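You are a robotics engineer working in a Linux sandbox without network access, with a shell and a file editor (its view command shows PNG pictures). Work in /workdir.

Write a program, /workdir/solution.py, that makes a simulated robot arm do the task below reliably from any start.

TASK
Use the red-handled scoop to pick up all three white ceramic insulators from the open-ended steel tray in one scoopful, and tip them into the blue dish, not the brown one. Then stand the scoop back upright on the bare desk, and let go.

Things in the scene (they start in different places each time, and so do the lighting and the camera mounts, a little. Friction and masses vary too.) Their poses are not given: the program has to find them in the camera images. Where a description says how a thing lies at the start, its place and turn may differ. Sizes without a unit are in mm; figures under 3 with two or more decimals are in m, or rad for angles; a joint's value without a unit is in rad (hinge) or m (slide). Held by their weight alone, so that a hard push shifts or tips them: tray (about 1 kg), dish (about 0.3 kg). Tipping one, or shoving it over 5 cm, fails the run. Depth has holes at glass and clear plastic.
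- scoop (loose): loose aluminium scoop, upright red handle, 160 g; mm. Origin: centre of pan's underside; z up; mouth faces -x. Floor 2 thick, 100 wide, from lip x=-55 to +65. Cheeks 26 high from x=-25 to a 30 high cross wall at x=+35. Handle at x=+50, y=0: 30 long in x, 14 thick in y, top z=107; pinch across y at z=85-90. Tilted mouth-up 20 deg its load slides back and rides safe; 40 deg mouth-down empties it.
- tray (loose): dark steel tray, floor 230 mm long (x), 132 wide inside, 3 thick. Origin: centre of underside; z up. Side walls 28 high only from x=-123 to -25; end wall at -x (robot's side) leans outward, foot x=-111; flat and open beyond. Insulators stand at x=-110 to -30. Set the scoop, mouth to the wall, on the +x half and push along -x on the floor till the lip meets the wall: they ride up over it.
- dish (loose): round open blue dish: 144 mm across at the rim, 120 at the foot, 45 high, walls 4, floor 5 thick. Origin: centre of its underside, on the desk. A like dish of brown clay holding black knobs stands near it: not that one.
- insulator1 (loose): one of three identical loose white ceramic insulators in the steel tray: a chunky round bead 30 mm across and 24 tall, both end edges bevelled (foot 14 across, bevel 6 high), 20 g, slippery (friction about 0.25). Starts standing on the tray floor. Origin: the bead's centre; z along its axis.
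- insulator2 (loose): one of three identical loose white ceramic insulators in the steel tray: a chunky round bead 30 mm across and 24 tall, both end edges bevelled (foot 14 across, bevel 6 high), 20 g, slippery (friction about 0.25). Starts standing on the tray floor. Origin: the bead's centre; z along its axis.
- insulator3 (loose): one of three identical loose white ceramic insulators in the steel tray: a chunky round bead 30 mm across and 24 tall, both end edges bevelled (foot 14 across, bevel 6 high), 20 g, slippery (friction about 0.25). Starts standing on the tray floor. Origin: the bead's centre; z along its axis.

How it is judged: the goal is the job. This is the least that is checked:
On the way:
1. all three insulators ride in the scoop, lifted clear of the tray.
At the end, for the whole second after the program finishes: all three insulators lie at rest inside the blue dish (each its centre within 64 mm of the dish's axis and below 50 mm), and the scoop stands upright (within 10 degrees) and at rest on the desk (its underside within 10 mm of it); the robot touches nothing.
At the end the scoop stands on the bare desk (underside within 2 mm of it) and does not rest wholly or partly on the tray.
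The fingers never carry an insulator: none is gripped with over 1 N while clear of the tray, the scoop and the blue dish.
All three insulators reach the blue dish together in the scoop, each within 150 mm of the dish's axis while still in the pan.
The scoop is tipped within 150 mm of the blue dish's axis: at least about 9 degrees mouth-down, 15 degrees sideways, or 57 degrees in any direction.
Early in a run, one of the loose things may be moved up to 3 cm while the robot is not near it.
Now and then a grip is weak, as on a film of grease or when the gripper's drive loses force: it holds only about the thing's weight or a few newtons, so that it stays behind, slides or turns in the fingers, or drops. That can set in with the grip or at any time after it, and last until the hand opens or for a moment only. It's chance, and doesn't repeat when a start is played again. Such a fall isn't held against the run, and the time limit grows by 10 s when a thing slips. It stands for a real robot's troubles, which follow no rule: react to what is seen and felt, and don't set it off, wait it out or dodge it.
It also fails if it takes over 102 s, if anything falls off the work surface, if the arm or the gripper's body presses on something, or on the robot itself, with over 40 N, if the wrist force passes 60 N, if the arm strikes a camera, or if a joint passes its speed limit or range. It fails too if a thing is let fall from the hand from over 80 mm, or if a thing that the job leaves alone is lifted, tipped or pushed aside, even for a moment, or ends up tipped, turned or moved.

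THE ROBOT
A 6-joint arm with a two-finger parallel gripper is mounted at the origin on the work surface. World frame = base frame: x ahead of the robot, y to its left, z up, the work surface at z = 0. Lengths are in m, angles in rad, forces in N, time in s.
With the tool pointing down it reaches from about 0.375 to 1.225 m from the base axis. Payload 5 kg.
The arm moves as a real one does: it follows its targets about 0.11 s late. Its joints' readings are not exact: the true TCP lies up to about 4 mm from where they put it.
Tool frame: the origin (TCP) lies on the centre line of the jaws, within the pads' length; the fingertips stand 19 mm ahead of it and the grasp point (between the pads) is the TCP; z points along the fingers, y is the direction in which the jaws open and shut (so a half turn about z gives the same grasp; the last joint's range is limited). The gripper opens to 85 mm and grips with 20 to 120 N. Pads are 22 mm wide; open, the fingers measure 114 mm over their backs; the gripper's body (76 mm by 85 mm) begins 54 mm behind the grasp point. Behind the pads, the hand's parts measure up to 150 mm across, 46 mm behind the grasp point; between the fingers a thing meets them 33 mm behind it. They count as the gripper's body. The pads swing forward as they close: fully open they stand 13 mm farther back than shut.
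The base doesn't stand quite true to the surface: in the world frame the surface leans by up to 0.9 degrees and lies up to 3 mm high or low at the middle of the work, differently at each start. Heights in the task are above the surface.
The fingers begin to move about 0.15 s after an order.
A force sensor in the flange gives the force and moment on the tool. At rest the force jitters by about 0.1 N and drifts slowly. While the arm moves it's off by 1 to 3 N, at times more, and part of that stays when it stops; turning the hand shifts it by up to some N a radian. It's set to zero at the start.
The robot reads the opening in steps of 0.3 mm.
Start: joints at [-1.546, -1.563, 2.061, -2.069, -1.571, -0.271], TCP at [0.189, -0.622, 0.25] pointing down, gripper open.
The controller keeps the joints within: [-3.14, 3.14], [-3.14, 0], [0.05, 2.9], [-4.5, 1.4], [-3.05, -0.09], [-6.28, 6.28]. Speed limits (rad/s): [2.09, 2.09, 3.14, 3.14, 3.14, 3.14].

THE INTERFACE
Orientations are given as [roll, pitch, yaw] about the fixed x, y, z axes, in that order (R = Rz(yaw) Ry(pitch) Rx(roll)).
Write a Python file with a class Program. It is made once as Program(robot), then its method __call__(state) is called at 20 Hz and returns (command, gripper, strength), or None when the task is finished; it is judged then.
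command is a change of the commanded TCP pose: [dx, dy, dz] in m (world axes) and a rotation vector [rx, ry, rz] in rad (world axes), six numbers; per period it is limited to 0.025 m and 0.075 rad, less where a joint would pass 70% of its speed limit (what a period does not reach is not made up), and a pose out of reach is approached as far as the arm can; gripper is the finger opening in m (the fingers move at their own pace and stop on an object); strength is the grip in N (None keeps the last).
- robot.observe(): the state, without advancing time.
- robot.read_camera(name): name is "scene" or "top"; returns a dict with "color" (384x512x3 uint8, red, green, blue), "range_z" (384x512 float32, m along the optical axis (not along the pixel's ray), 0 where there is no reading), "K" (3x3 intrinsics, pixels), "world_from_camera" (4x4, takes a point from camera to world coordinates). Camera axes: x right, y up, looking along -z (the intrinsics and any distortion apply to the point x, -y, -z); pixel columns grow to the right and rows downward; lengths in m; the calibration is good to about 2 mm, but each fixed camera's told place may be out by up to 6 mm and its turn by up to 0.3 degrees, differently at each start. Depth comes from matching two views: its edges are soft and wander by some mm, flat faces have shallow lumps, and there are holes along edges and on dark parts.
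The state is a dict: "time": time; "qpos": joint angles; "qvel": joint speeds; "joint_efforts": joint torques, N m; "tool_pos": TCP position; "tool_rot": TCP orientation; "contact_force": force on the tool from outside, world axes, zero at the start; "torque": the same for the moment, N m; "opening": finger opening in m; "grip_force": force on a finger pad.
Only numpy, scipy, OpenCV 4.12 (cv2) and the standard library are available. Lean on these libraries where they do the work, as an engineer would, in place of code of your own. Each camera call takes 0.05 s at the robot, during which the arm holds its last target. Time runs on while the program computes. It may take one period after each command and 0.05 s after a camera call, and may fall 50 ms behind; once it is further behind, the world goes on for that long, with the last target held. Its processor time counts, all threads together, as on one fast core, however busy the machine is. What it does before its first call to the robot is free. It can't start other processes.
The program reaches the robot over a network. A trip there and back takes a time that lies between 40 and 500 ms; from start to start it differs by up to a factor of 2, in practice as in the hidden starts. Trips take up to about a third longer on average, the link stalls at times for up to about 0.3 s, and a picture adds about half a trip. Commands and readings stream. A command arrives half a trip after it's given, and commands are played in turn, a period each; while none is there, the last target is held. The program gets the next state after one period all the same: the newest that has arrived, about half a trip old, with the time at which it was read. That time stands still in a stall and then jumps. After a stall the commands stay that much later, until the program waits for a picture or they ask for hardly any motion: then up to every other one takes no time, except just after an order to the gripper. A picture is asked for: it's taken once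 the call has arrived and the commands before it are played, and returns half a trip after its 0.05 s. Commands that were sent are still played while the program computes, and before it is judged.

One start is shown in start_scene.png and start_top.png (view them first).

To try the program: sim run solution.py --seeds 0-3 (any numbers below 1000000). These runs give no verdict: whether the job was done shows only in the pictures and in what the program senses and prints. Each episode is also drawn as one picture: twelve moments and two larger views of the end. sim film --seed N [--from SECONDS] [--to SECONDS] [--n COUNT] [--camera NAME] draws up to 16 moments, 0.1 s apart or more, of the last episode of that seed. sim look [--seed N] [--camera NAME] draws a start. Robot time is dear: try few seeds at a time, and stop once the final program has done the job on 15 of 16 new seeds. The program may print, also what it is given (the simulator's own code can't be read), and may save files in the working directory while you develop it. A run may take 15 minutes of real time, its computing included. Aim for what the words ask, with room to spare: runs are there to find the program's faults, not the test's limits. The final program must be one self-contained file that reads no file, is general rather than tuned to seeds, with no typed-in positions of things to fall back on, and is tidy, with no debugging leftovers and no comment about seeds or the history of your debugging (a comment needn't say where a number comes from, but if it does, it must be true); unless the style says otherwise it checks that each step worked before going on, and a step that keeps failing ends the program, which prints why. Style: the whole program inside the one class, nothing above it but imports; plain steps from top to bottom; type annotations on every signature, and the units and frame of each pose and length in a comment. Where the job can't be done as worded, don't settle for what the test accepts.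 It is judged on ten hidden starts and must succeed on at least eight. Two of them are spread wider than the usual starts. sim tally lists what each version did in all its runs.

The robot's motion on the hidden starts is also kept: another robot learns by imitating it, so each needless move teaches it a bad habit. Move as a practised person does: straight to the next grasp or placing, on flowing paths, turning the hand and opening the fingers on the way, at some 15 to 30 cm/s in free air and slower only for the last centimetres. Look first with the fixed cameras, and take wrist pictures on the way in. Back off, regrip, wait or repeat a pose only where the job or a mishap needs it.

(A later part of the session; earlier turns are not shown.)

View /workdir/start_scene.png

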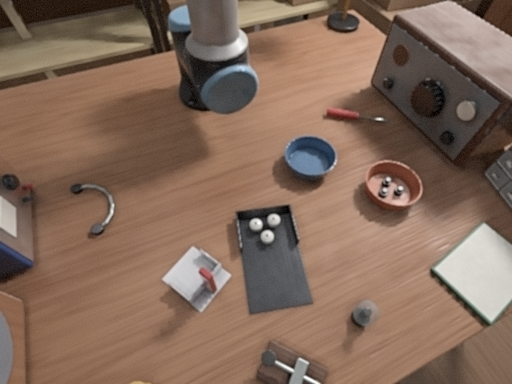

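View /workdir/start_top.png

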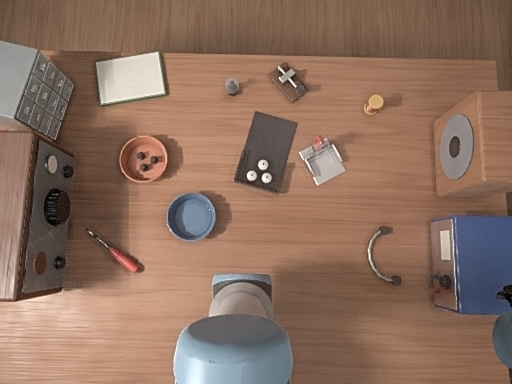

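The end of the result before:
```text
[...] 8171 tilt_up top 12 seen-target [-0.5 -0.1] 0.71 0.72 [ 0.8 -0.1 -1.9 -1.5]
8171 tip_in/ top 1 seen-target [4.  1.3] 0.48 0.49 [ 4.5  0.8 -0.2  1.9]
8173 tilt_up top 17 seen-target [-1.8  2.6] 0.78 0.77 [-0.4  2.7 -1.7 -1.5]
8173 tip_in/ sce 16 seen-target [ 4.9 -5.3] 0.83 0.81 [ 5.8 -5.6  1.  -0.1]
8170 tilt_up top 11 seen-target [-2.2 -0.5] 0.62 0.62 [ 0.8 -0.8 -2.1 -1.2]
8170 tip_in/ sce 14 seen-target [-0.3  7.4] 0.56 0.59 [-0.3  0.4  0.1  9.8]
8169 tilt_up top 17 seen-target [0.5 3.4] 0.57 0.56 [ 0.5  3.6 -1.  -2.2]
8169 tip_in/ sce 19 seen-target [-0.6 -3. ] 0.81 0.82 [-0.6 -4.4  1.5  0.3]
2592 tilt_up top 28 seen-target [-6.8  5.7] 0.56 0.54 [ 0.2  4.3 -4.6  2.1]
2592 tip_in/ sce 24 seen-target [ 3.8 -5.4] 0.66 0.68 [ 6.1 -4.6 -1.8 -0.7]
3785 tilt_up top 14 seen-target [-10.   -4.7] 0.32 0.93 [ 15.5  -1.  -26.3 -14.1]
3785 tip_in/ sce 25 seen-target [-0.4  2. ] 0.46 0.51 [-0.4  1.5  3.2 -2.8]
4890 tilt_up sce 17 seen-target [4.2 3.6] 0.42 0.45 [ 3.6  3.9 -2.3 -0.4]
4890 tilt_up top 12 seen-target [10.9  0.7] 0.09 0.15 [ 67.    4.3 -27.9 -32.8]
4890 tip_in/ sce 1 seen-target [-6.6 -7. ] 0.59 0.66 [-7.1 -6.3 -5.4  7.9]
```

```bash
cd /workdir; sed -n 1,470p solution.py; awk 'length>120{print FILENAME": "FNR}' solution.py
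```

```bash
cd /workdir; mv logs/* old/; . ./dt.sh; dt tip_in 42 5 0.02 23; dt tip_in 12 5 0.02 24
```

```text
from collections import deque
from collections.abc import Callable, Generator, Iterator, Sequence
from types import SimpleNamespace
from typing import Any

import cv2
import numpy as np
from scipy.ndimage import convolve1d, map_coordinates
from scipy.optimize import differential_evolution, least_squares, linear_sum_assignment
from scipy.spatial import KDTree
from scipy.spatial.distance import cdist
from scipy.spatial.transform import Rotation


class Program:
    """Scoop three insulators out of the tray, tip them into the blue dish, stand the scoop down.

    Lengths are in m, angles in rad, forces in N and times in s, unless a comment says otherwise.
    A pose is a 4x4 matrix, in the desk frame unless a comment says otherwise. The desk frame is
    the world frame levelled so that the desk is z = 0. The frames of scoop, tray and dish are the
    task's. A positive pitch of the scoop is mouth-up.
    """

    class Mishap(Exception):
        """A step did not work and is to be tried again."""

    PERIOD = 0.05        # s between commands
    TRIES = 5            # attempts at a step that fails
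    OPEN = 0.085         # m between the open fingers
    STRENGTH = 40.0      # N; a knock on the lip turns the scoop in the fingers rather than load the wrist
    FAST = 0.28          # m/s in free air
    CRUISE = 0.065       # m, the pan's height above the desk in transit: clears the dishes
    GAP = 0.004          # m short of a surface, from where it is felt for
    TRAY_FLOOR = 0.003   # m above the desk
    TRAY_WALL = -0.111   # m, x of the end wall's foot in the tray frame
    LIP_FIRST = -0.25    # rad, pitch of the empty scoop as it comes down
    DIG = -0.045         # rad, pitch that keeps the lip on the tray floor
    CARRY = 0.41         # rad, pitch at which the load rides safe
    POUR = -0.73         # rad, pitch that empties the pan

    def __init__(self, robot: Any) -> None:
        self.robot = robot
        self.steps = self.run()
        self.state: dict[str, Any] = {}
        self.recent: deque[dict[str, Any]] = deque(maxlen=14)     # the last states, oldest first
        self.opening = self.OPEN                      # m, the order to the fingers
        self.holding = False                          # the fingers are shut on the handle
        self.aloft = False                            # the scoop is off the ground
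        self.pushed = False                           # the pan may hold insulators
        self.loaded = False                           # the pan has left the tray with all of them
        self.poured = False
        self.dish_seen = False                        # the dish has been seen since the scooping began
        self.weak_ticks = 0                           # periods for which the grip has been weak
        self.cameras: dict[str, np.ndarray] = {}      # each camera's pose

        # Poses in the scoop frame: the pinch point, the TCP as it should hold the scoop and as
        # it does; and the scoop's pose in a frame at the middle of its lip.
        self.pinch = self.pose(x=0.05, z=0.087)
        self.proper_grip = self.pinch @ self.pose(roll=np.pi)
        self.grip = self.proper_grip
        self.from_lip = self.pose(x=0.055)

        # Outlines, each in its thing's frame; the arguments of edge() are in mm.
        edge = self.edge
        self.scoop_outline = np.vstack(
            [edge((-55, -44, 1), (-55, 44, 1), (-1, 0), 10), edge((65, -44, 1), (65, 44, 1), (1, 0), 10)]
            + [edge((-51, 50 * s, 1), (-33, 50 * s, 1), (0, s), 3) for s in (-1, 1)]
            + [edge((-18, 50 * s, 0), (28, 50 * s, 0), (0, s), 5, rise=(0, 0, 26)) for s in (-1, 1)]
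            + [edge((45, 50 * s, 1), (61, 50 * s, 1), (0, s), 3) for s in (-1, 1)])
        self.tray_outline = np.vstack(
            [edge((115, -62, 2), (115, 62, 2), (1, 0), 12),
             edge((-115, -60, 0), (-115, 60, 0), (-1, 0), 12, rise=(-9, 0, 28))]
            + [edge((-5, 70 * s, 2), (108, 70 * s, 2), (0, s), 10) for s in (-1, 1)]
            + [edge((-108, 70 * s, 0), (-35, 70 * s, 0), (0, s), 6, rise=(0, 0, 28)) for s in (-1, 1)])

        # Points (m, scoop frame) inside the handle and on the open parts of the pan's floor.
        self.handle_points = self.lattice((0.039, 0.061), (-0.003, 0.003), (0.03, 0.045, 0.06, 0.08, 0.10))
        self.pan_points = np.vstack([
            self.lattice(np.linspace(-0.049, 0.02, 6), np.linspace(-0.035, 0.035, 4), (0.002,)),
            self.lattice((0.052, 0.060), (-0.043, -0.028, 0.028, 0.043), (0.002,))])

        # The desk map's cells (m, desk frame), over the arm's reach ahead of it.
        self.cell = 0.0025
        self.xs, self.ys = np.arange(0.15, 1.0, self.cell), np.arange(-0.7, 0.7, self.cell)

    def __call__(self, state: dict[str, Any]) -> tuple[np.ndarray, float, float] | None:
        self.state = state
        self.recent.append(state)
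        command = next(self.steps, None)
        return None if command is None else (command, self.opening, self.STRENGTH)

    # ---------------------------------------------------------------- the job

    def run(self) -> Iterator[np.ndarray]:
        """The whole job, as a stream of commands."""
        if not self.survey():
            return
        for _ in range(self.TRIES):
            try:
                if not self.holding:
                    yield from self.pick_up()
                if not self.loaded:
                    yield from self.scoop_up()
                if not self.poured:
                    yield from self.tilt_up()
                    yield from self.tip_in()
                if not self.poured:
                    continue
                yield from self.stand_down()
            except self.Mishap as mishap:
                print(f"At {self.state['time']:.1f} s {mishap}.")
                yield from self.give_back()
            view = yield from self.relocate_scoop()
            if view is None:
                print("Giving up: the scoop is out of sight or has fallen over.")
                return
            if self.poured and self.stands_clear():
                self.report(view)
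                return
        if self.holding:
            yield from self.give_back()
        print(f"Giving up: the job did not work in {self.TRIES} attempts.")

    def survey(self) -> bool:
        """Find the desk and the things with both cameras; False if one of them is not there."""
        finders = {"scoop": self.find_scoop, "tray": self.find_tray, "blue dish": self.find_dish}
        for _ in range(self.TRIES):
            pictures = {name: self.robot.read_camera(name) for name in ("top", "scene")}
            self.level(pictures)
            top, scene = (self.view(name, picture) for name, picture in pictures.items())
            found = {name: find(scene) if (pose := find(top)) is None else pose for name, find in finders.items()}
            missing = [name for name, pose in found.items() if pose is None]
            if not missing:
                break
        else:
            print(f"Giving up: cannot find the {' or the '.join(missing)}.")
            return False

        # The cameras disagree by some mm: move each half way to the other.
        scoop, tray, dish = found.values()
        fits = (self.fit_scoop(scene, scoop, (0.02, 0.02, 0, 0.05, 0, 0)),
                self.fit_tray(scene, tray, (0.02, 0.02, 0, 0.05, 0, 0)), self.fit_dish(scene, dish))
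        again = [self.best([(pose, 0.3), fit], 0.0) for pose, fit in zip(found.values(), fits)]
        half = np.median([b[:2, 3] - a[:2, 3] for a, b in zip(found.values(), again)], axis=0) / 2
        self.cameras["top"] = self.pose(*half) @ self.cameras["top"]
        self.cameras["scene"] = self.pose(*-half) @ self.cameras["scene"]
        self.scoop, self.tray = self.pose(*-half) @ again[0], self.pose(*-half) @ again[1]
        self.dish = self.pose(*half) @ dish

        top = self.view("top", pictures["top"])
        self.beads = self.beads_in_tray(top, self.scoop)      # m, the insulators' x and y in the tray frame
        self.home = self.scoop[:3, 3]                         # m, desk frame: where the scoop first stood
        self.target = self.tcp()                              # the commanded pose of the TCP
        self.map_desk(top)
        return True

    def pick_up(self) -> Iterator[np.ndarray]:
        """Reach for the scoop, look again in case it has moved, and pinch its handle."""
        if self.distance(self.held(), self.scoop) > 0.09:
            yield from self.move([self.scoop @ self.pose(x=-0.07, z=0.12), self.scoop @ self.pose(x=-0.04, z=0.03)],
                                 [self.FAST, 0.2])
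            view = self.look("scene")
            seen, score = self.fit_scoop(view, self.scoop, (0.04, 0.04, 0, 0.35, 0, 0))
            if score > 0.35:
                self.scoop = seen
            self.track_tray(view, self.scoop)
            self.track_dish(view)
        for command in self.move([self.scoop], [0.12]):
            if self.distance(self.held(), self.scoop) < 0.015:
                self.opening = 0.0
            yield command
        pinched = yield from self.wait(lambda: self.state["grip_force"] > 0.7 * self.STRENGTH
                                       and self.state["opening"] < 0.017, 1.6)
        if not pinched or self.state["opening"] < 0.010:
            raise self.Mishap("the fingers have no firm hold of the handle")
        self.holding, self.weak_ticks = True, 0

    def scoop_up(self) -> Iterator[np.ndarray]:
        """Set the lip on the tray floor behind the insulators and push it to the end wall."""
        if self.aloft or not self.on_tray_floor(self.held()):
            if not (yield from self.land(self.lane())):
                raise self.Mishap("the lip did not meet the tray floor where it should")

        self.pushed, self.dish_seen = True, False
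        for _ in range(2):
            # One picture holds both scoop and tray, so the camera's error drops out of their alignment.
            view = self.look("scene")
            seen, score = self.fit_scoop(view, self.held(), (0.025, 0.015, 0, 0, 0, 0))
            if score > 0.3:
                self.grip = np.linalg.inv(seen) @ self.target
            self.track_tray(view, self.held())
            self.track_dish(view)
            x, _, z = self.lip_in(self.tray, self.held())
            y, end = self.lip_in(self.tray, self.lane())[1], self.TRAY_WALL + self.GAP
            yield from self.move([self.lip_at(self.tray, max(x - 0.004, end), y, z, self.DIG),
                                  self.lip_at(self.tray, end, y, z, self.DIG)], [0.09, 0.09])
            if (yield from self.feel(-self.tray[:3, 0], self.blocked, 0.003)):
                return
            print(f"At {self.state['time']:.1f} s the end wall was not felt.")

    def tilt_up(self) -> Iterator[np.ndarray]:
        """Raise the lip so that the load slides back, and see that the scoop followed the hand."""
        self.aloft = True
        yield from self.move([self.tilted(self.lip_in(np.eye(4), self.held())[2] + 0.062)], [0.17])
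        self.track_dish(self.check_grip())
        if self.coordinates(self.held())[4] < 0.1:
            raise self.Mishap("the scoop has turned in the fingers")
        self.loaded = True

    def tip_in(self) -> Iterator[np.ndarray]:
        """Carry the load to the blue dish, and pour unless an insulator was left in the tray."""
        heading = self.pose(yaw=self.pouring_heading())
        above = self.lip_at(self.dish @ heading, 0.04, 0, self.CRUISE + 0.06, self.CARRY)
        yield from self.move([self.tilted(self.CRUISE + 0.06), above], [0.18, self.FAST])
        view = self.check_grip()
        self.track_dish(view)
        if not self.dish_seen:
            self.track_dish(self.look("top" if view.name == "scene" else "scene"))
        self.track_tray(view, self.held())
        self.beads = self.beads_in_tray(view, self.held())
        if len(self.beads):
            print(f"At {self.state['time']:.1f} s there is still an insulator in the tray.")
            self.loaded = False
            return
        dish = self.dish @ heading
        yield from self.move([self.lip_at(dish, 0.026, 0, 0.066, 0.0), self.lip_at(dish, 0.018, 0, 0.05, self.POUR)],
                             [0.25, 0.22])
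        self.poured, self.pushed = True, False

    def stand_down(self) -> Iterator[np.ndarray]:
        """Stand the scoop on a bare patch of desk, let go, and lift the hand clear."""
        yield from self.land(self.clear_place())
        yield from self.let_go()
        yield from self.move([self.held() @ self.pose(x=-0.03, z=0.07)], [0.2])

    def report(self, view: SimpleNamespace) -> None:
        """Say whether the insulators are seen in the blue dish."""
        count = self.count_in_dish(view)
        if count < 3:
            count = max(count, self.count_in_dish(self.look("top")))
        print("Done." if count == 3 else f"The scoop stands, but only {count} of 3 insulators are seen in the dish.")

    # ---------------------------------------------------------------- putting down, and mishaps

    def land(self, place: np.ndarray) -> Generator[np.ndarray, None, bool]:
        """Bring the scoop to the level pose `place` until its lip is felt to touch.

        The empty scoop comes down lip first: if it has slid in the fingers, it then turns in them
        instead of jamming flat. False if the ground is met too early or not at all.
        """
        now, lip = self.held(), place @ np.linalg.inv(self.from_lip)
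        poses, speeds = [self.lip_at(lip, 0, 0, self.GAP, self.DIG)], [0.09]
        low_in_tray = self.in_tray(now) and self.in_tray(place) and now[2, 3] < 0.05
        if self.distance(self.raised(now, place[2, 3]), place) > 0.03 and not low_in_tray:
            lift = max(self.CRUISE + 0.02 - min(now[2, 3], self.lip_in(np.eye(4), now)[2]), 0.0)
            steep = self.DIG if self.pushed else self.LIP_FIRST
            up, down = self.pose(z=lift) @ now, [self.lip_at(lip, 0, 0, z, steep) for z in (self.CRUISE, 0.035, self.GAP)]
            poses = [up, self.half_way(up, down[0]), *down, *poses]
            speeds = [self.FAST, self.FAST, self.FAST, 0.12, 0.05, 0.1]
        self.aloft, on_time = True, True
        for command in self.move(poses, speeds):
            yield command
            if np.linalg.norm(self.lip_in(lip, self.held())) < 0.045 and self.pressed(5.0):
                on_time = False
                break
        else:
            on_time = yield from self.feel(np.array([0.0, 0.0, -1.0]), self.pressed, 0.0025)
        self.aloft, self.scoop = False, place
        return on_time

    def let_go(self) -> Iterator[np.ndarray]:
        """Open the fingers and wait until they are clear of the handle."""
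        self.holding, self.aloft, self.opening, self.grip = False, False, self.OPEN, self.proper_grip
        yield from self.wait(lambda: self.state["opening"] > 0.02, 2.0)

    def give_back(self) -> Iterator[np.ndarray]:
        """Empty the hand; a scoop that is still in it first goes back to the tray or to where it stood."""
        for _ in range(self.TRIES):
            if not (self.holding and self.aloft):
                break
            try:
                yield from self.wait(lambda: False, 0.5)      # the readings catch up: it may have dropped out
                yield from self.land(min(self.lane(), self.scoop, key=lambda pose: self.distance(pose, self.held())))
            except self.Mishap as mishap:
                print(f"At {self.state['time']:.1f} s {mishap}.")
        yield from self.let_go()

    def relocate_scoop(self) -> Generator[np.ndarray, None, SimpleNamespace | None]:
        """Find the scoop that has left the hand, and return the view that shows it (None if none does)."""
        view = self.look("scene")
        below = self.pose(*self.held()[:2, 3], yaw=self.heading())
        guess = self.raised(self.scoop, 0.0) if self.distance(self.scoop, below) < 0.06 else below
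        scoop, score = self.fit_scoop(view, guess, (0.05, 0.025, 0, 0.2, 0, 0))
        if score < 0.55 or self.sample(view, view.red, scoop[None], self.handle_points)[0].mean() < 0.3:
            # It fell, or lies askew: step out of the cameras' way and search the desk.
            above = self.raised(below, 0.12)
            yield from self.move([self.raised(self.held(), 0.12), above @ self.pose(x=-0.06)], [0.2, self.FAST])
            for name in ("scene", "top"):
                view = self.look(name)
                scoop = self.find_scoop(view, askew=True)
                if scoop is not None:
                    break
            else:
                return None
        self.track_tray(view, scoop)
        self.track_dish(view)
        self.scoop = self.raised(scoop, self.TRAY_FLOOR) if self.on_tray_floor(scoop) else scoop
        if not self.poured and (self.on_tray_floor(scoop) or len(self.beads_in_tray(view, scoop))):
            self.loaded = False
        return view

    def stands_clear(self) -> bool:
        """Whether the scoop stands upright on bare desk."""
        rim = self.apply(self.scoop, self.scoop_outline[:, 0])
        return rim[:, 2].max() < 0.008 and self.room_at(rim).min() > 0.005

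    # ---------------------------------------------------------------- choosing where to go

    def lane(self) -> np.ndarray:
        """The scoop's level pose on the tray floor from which it is pushed: behind the insulators, centred on them."""
        x, y = self.beads.T if len(self.beads) else (np.array([self.TRAY_WALL]), np.zeros(1))
        middle = (y.mean() + (y.min() + y.max()) / 2) / 2
        return self.lip_at(self.tray, np.clip(x.max() + 0.035, -0.008, 0.1), np.clip(middle, -0.011, 0.011),
                           self.TRAY_FLOOR, 0)

    def in_tray(self, scoop: np.ndarray) -> bool:
        """Whether a scoop with this pose is on or above the tray floor, in line with the walls."""
        x, y, _, yaw, _, _ = self.coordinates(np.linalg.inv(self.tray) @ scoop)
        return -0.075 < x < 0.1 and abs(y) < 0.022 and abs(yaw) < 0.25

    def on_tray_floor(self, scoop: np.ndarray) -> bool:
        """Whether a scoop with this pose stands level in the tray."""
        return self.in_tray(scoop) and self.apply(scoop, self.scoop_outline[:, 0])[:, 2].max() < 0.012

    def room_at(self, points: np.ndarray) -> np.ndarray:
        """How far (m) each point (desk frame) is from the tray, the dish and the clutter, seen from above."""
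        cells = (points[:, :2] - (self.xs[0], self.ys[0])) / self.cell
        beyond_tray = np.abs(self.apply(np.linalg.inv(self.tray), points)[:, :2] + (0.004, 0)) - (0.119, 0.07)
        return np.min([map_coordinates(self.room, cells.T, order=1), np.linalg.norm(np.maximum(beyond_tray, 0), axis=1),
                       np.linalg.norm(points[:, :2] - self.dish[:2, 3], axis=1) - 0.072], axis=0)

    def pouring_heading(self) -> float:
        """The scoop's yaw at the dish: the least turn that keeps the hand off tall things and the base."""
        now = self.heading()
        hand = self.lattice((0.05,), (0.0,), np.linspace(0.0, 0.36, 7))     # m, scoop frame, up to the wrist

        def cost(yaw: float) -> float:
            dish = self.dish @ self.pose(yaw=yaw)
            poses = (self.lip_at(dish, 0.04, 0, 0.125, self.CARRY), self.lip_at(dish, 0.018, 0, 0.05, self.POUR))
            points = np.vstack([self.apply(pose, hand) for pose in poses])
            room = self.tall_things.query(points, distance_upper_bound=0.11)[0].min()
            reach = np.hypot(points[:, 0], points[:, 1]).min()
            return abs(yaw - now) + 30 * max(0.0, 0.11 - room) + 30 * max(0.0, 0.38 - reach)

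        return min(now + np.linspace(-1.4, 1.4, 29), key=cost)

    def tilted(self, height: float) -> np.ndarray:
        """The scoop's pose for carrying, with its lip `height` m above the desk, straight over where it is now."""
        x, y, _ = self.lip_in(np.eye(4), self.held())
        return self.lip_at(self.pose(x, y, yaw=self.heading()), 0, 0, height, self.CARRY)

    def half_way(self, start: np.ndarray, end: np.ndarray) -> np.ndarray:
        """The pose half way between two, moved outward if the straight line cuts close by the robot's base."""
        middle = (self.coordinates(start) + self.coordinates(end)) / 2
        least = min(np.linalg.norm(start[:2, 3]), np.linalg.norm(end[:2, 3]), 0.45)
        middle[:2] *= max(1.0, least / np.linalg.norm(middle[:2]))
        return self.pose(*middle)

    def clear_place(self) -> np.ndarray:
        """The scoop's level pose on bare desk, with room about it and in easy reach, nearest to where it first stood."""
        spots = self.lattice(self.xs[::4], self.ys[::4], (0.0,))
        cost = (np.linalg.norm(spots - self.home, axis=1) + 50 * np.maximum(0.115 - self.room_at(spots), 0)
                + 50 * np.maximum(0.45 - np.linalg.norm(spots, axis=1), 0))
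        return self.pose(*spots[cost.argmin()], yaw=self.heading())

    # ---------------------------------------------------------------- moving

    def move(self, poses: Sequence[np.ndarray], speeds: Sequence[float]) -> Iterator[np.ndarray]:
        """Take the scoop (or the hand, as if it held it) to each pose at its speed (m/s), rounding the corners."""
        poses = [self.held(), *poses]
        path = np.array([self.coordinates(pose) for pose in poses])
        path[:, 3:] = np.unwrap(path[:, 3:], axis=0)
        hand = np.array([(pose @ self.grip)[:3, 3] for pose in poses])
        lengths = np.maximum(np.linalg.norm(np.diff(hand, axis=0), axis=1),            # a rad counts as 0.25 m
                             0.25 * np.linalg.norm(np.diff(path[:, 3:], axis=0), axis=1))
        times = np.r_[0, np.cumsum(lengths / speeds + 1e-6)]
        half = 5 if max(speeds) > 0.2 else 3                                           # periods of smoothing
        ticks = np.arange(1 - half, times[-1] / self.PERIOD + half) * self.PERIOD
        straight = np.column_stack([np.interp(ticks, times, column) for column in path.T])
        window = np.hanning(2 * half + 3)[1:-1]
        for point in convolve1d(straight, window / window.sum(), axis=0, mode="nearest")[:-1]:
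            yield self.command(self.pose(*point) @ self.grip)
        yield self.command(poses[-1] @ self.grip)

    def feel(self, direction: np.ndarray, touching: Callable[[], bool],
             lead: float) -> Generator[np.ndarray, None, bool]:
        """Creep along a unit vector (desk frame), for up to three gaps, until `touching`; True if it did.

        The target stays within `lead` m of the last reading, which bounds the force however late that is.
        """
        start, sent, reach = self.target, 0.0, 3 * self.GAP
        for _ in range(round(5.0 / self.PERIOD)):
            done = max(float((self.tcp() - start)[:3, 3] @ direction), -0.001)
            if touching():
                yield self.command(self.pose(*(done * direction)) @ start)
                return True
            if done > reach - 0.001:
                break
            sent = max(sent, min(sent + lead / 5, max(done, 0.0) + lead, reach))
            yield self.command(self.pose(*(sent * direction)) @ start)
        return False

    def pressed(self, least: float = 3.0) -> bool:
        """Whether the upward force on the tool has just risen by `least` N."""
        forces = [state["contact_force"][2] for state in self.recent]
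        return forces[-1] - np.median(forces) > least

    def blocked(self) -> bool:
        """Whether something has begun to hold the lip back. The moment (N m) shows it better than the force."""
        moments = [-state["torque"] @ self.tray[:3, 1] for state in self.recent]
        return min(moments[-2:]) - np.median(moments) > 0.35

    def wait(self, ready: Callable[[], bool], limit: float) -> Generator[np.ndarray, None, bool]:
        """Hold still until `ready`, for at most `limit` s; True if it came about."""
        for _ in range(round(limit / self.PERIOD)):
            yield self.command(self.target)
            if ready():
                return True
        return False

    def command(self, target: np.ndarray) -> np.ndarray:
        """The change (world axes) that makes `target` the TCP's pose, provided the grip still holds."""
        if self.holding:
            if self.state["opening"] < 0.007:
                self.holding = False
                raise self.Mishap("the scoop has left the fingers")
            self.weak_ticks = self.weak_ticks + 1 if self.state["grip_force"] < 0.4 * self.STRENGTH else 0
            if self.weak_ticks == 3 and not self.poured and (not self.loaded or self.in_tray(self.held())):
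                raise self.Mishap("the grip has gone weak")
        old, new = self.world_from_desk @ self.target, self.world_from_desk @ target
        self.target = target
        return np.r_[new[:3, 3] - old[:3, 3], Rotation.from_matrix(new[:3, :3] @ old[:3, :3].T).as_rotvec()]

    def tcp(self) -> np.ndarray:
        """The TCP's pose as last read."""
        return np.linalg.inv(self.world_from_desk) @ self.pose(*self.state["tool_pos"], *self.state["tool_rot"][::-1])

    def held(self) -> np.ndarray:
        """The scoop's pose once the hand is on its target."""
        return self.target @ np.linalg.inv(self.grip)

    def heading(self) -> float:
        """The yaw (rad, desk frame) of the scoop in the hand."""
        return self.coordinates(self.held())[3]

    # ---------------------------------------------------------------- finding the things

    def check_grip(self) -> SimpleNamespace:
        """Measure how the scoop sits in the hand, with a camera that can see it, and return the view."""
        expected = self.held()
        sight = self.cameras["scene"][:3, 3] - expected[:3, 3]
        behind_hand = sight @ expected[:3, 2] > np.cos(0.35) * np.linalg.norm(sight)
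        for name in ("top", "scene") if behind_hand else ("scene", "top"):
            view = self.look(name)
            firm, firm_score = self.fit_scoop(view, expected, (0.008, 0.008, 0, 0, 0, 0))
            slipped, score = self.fit_scoop(view, firm @ self.pose(z=-0.016), (0.025, 0.008, 0.024, 0, 0.9, 0))
            scoop = self.best([(firm, firm_score), (slipped, score - 0.1)], 0.33)
            if scoop is not None:
                self.grip = np.linalg.inv(scoop) @ self.target
                break
solution.py: 257
solution.py: 370
solution.py: 699
```

```text
seed 23: ran (23.95 s, 1.41 s of it while the program computed)
  peaks (forces smoothed over 0.04 s; joint_speed as a share of its limit): {'wrist_N': 7.24, 'joint_speed': 0.4}
  printed:
    logs/r220037106_26304.pkl
    4.1 pick_up fit 1.02 [-0.1 -0.2  0.   0.   0.   0. ]
    10.3 scoop_up/land/feel True after 5.1 mm
    10.8 scoop_up fit 0.70 [ 0.8 -1.9  0.   0.   0.   0. ]
      moved dish [-15.2  -9.6]
    13.6 scoop_up/feel True after 6.8 mm
    14.9 tilt_up/check_grip scores (0.65, 0.65) grip change [ 1.5  0.7 -0.   0.   0.   0. ]
    16.9 tip_in/check_grip scores (0.64, 0.65) grip change [ 2.   0.8  0.  -0.   0.  -0. ]
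    TEST DROP 17.7083
    At 18.5 s the scoop has left the fingers.
    19.6 relocate_scoop fit 0.38 [ 38.4  15.5   0.  -10.1   0.    0. ]
    21.4 relocate_scoop fit 0.43 [ 50.3  45.7   0.  -92.6   0.    0. ]
    21.4 relocate_scoop fit 0.42 [-0.3  3.8  0.  -3.1  0.   0. ]
    21.4 relocate_scoop fit 0.53 [-39.1  16.4  41.9  -6.4  33.1  -0.1]
    22.1 relocate_scoop fit 0.42 [  75.8   46.2    0.  -135.6    0.     0. ]
    22.1 relocate_scoop fit 0.42 [-0.5  0.2  0.  -1.1  0.   0. ]
    22.1 relocate_scoop fit 0.56 [-34.9  13.3  52.3   2.7  39.8  10.3]
    Giving up: the scoop is out of sight or has fallen over.
seed 23 drawn, picture: /workdir/pics/film_36_23.png
1 run
seed 24: ran (33.51 s, 1.37 s of it while the program computed)
  peaks (forces smoothed over 0.04 s; joint_speed as a share of its limit): {'wrist_N': 9.45, 'joint_speed': 0.4}
  printed:
    logs/r220067891_27448.pkl
    3.5 pick_up fit 1.13 [0.7 0.8 0.  0.3 0.  0. ]
    8.5 scoop_up/land/feel True after 3.7 mm
    8.8 scoop_up fit 0.72 [0.1 1.9 0.  0.  0.  0. ]
    11.0 scoop_up/feel True after 2.9 mm
    12.3 tilt_up/check_grip scores (0.96, 0.97) grip change [-1.2 -1.8  0.  -0.   0.   0. ]
    TEST DROP 12.9417
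    At 13.6 s the scoop has left the fingers.
    14.5 relocate_scoop fit 0.17 [49.4 -1.8  0.  10.7  0.   0. ]
    15.8 relocate_scoop fit 0.62 [  4.4  40.5   0.  -30.7   0.    0. ]
    15.8 relocate_scoop fit 0.65 [-5.   3.   0.   2.5  0.   0. ]
    15.8 relocate_scoop fit 1.05 [-6.8 15.9  7.6  0.4  0.7 14.8]
    18.3 pick_up fit 0.98 [1.  0.1 0.  0.4 0.  0. ]
    21.0 tilt_up/check_grip scores (0.83, 0.89) grip change [-0.6  0.1 -0.   0.   0.   0. ]
    23.5 tip_in/check_grip scores (0.69, 0.7) grip change [-1.3  0.7 -0.   0.   0.   0. ]
    30.6 stand_down/land/feel True after 5.1 mm
    32.0 relocate_scoop fit 1.03 [-0.4 -1.8  0.   0.4  0.   0. ]
    Done.
seed 24 drawn, picture: /workdir/pics/film_37_24.png
1 run
```

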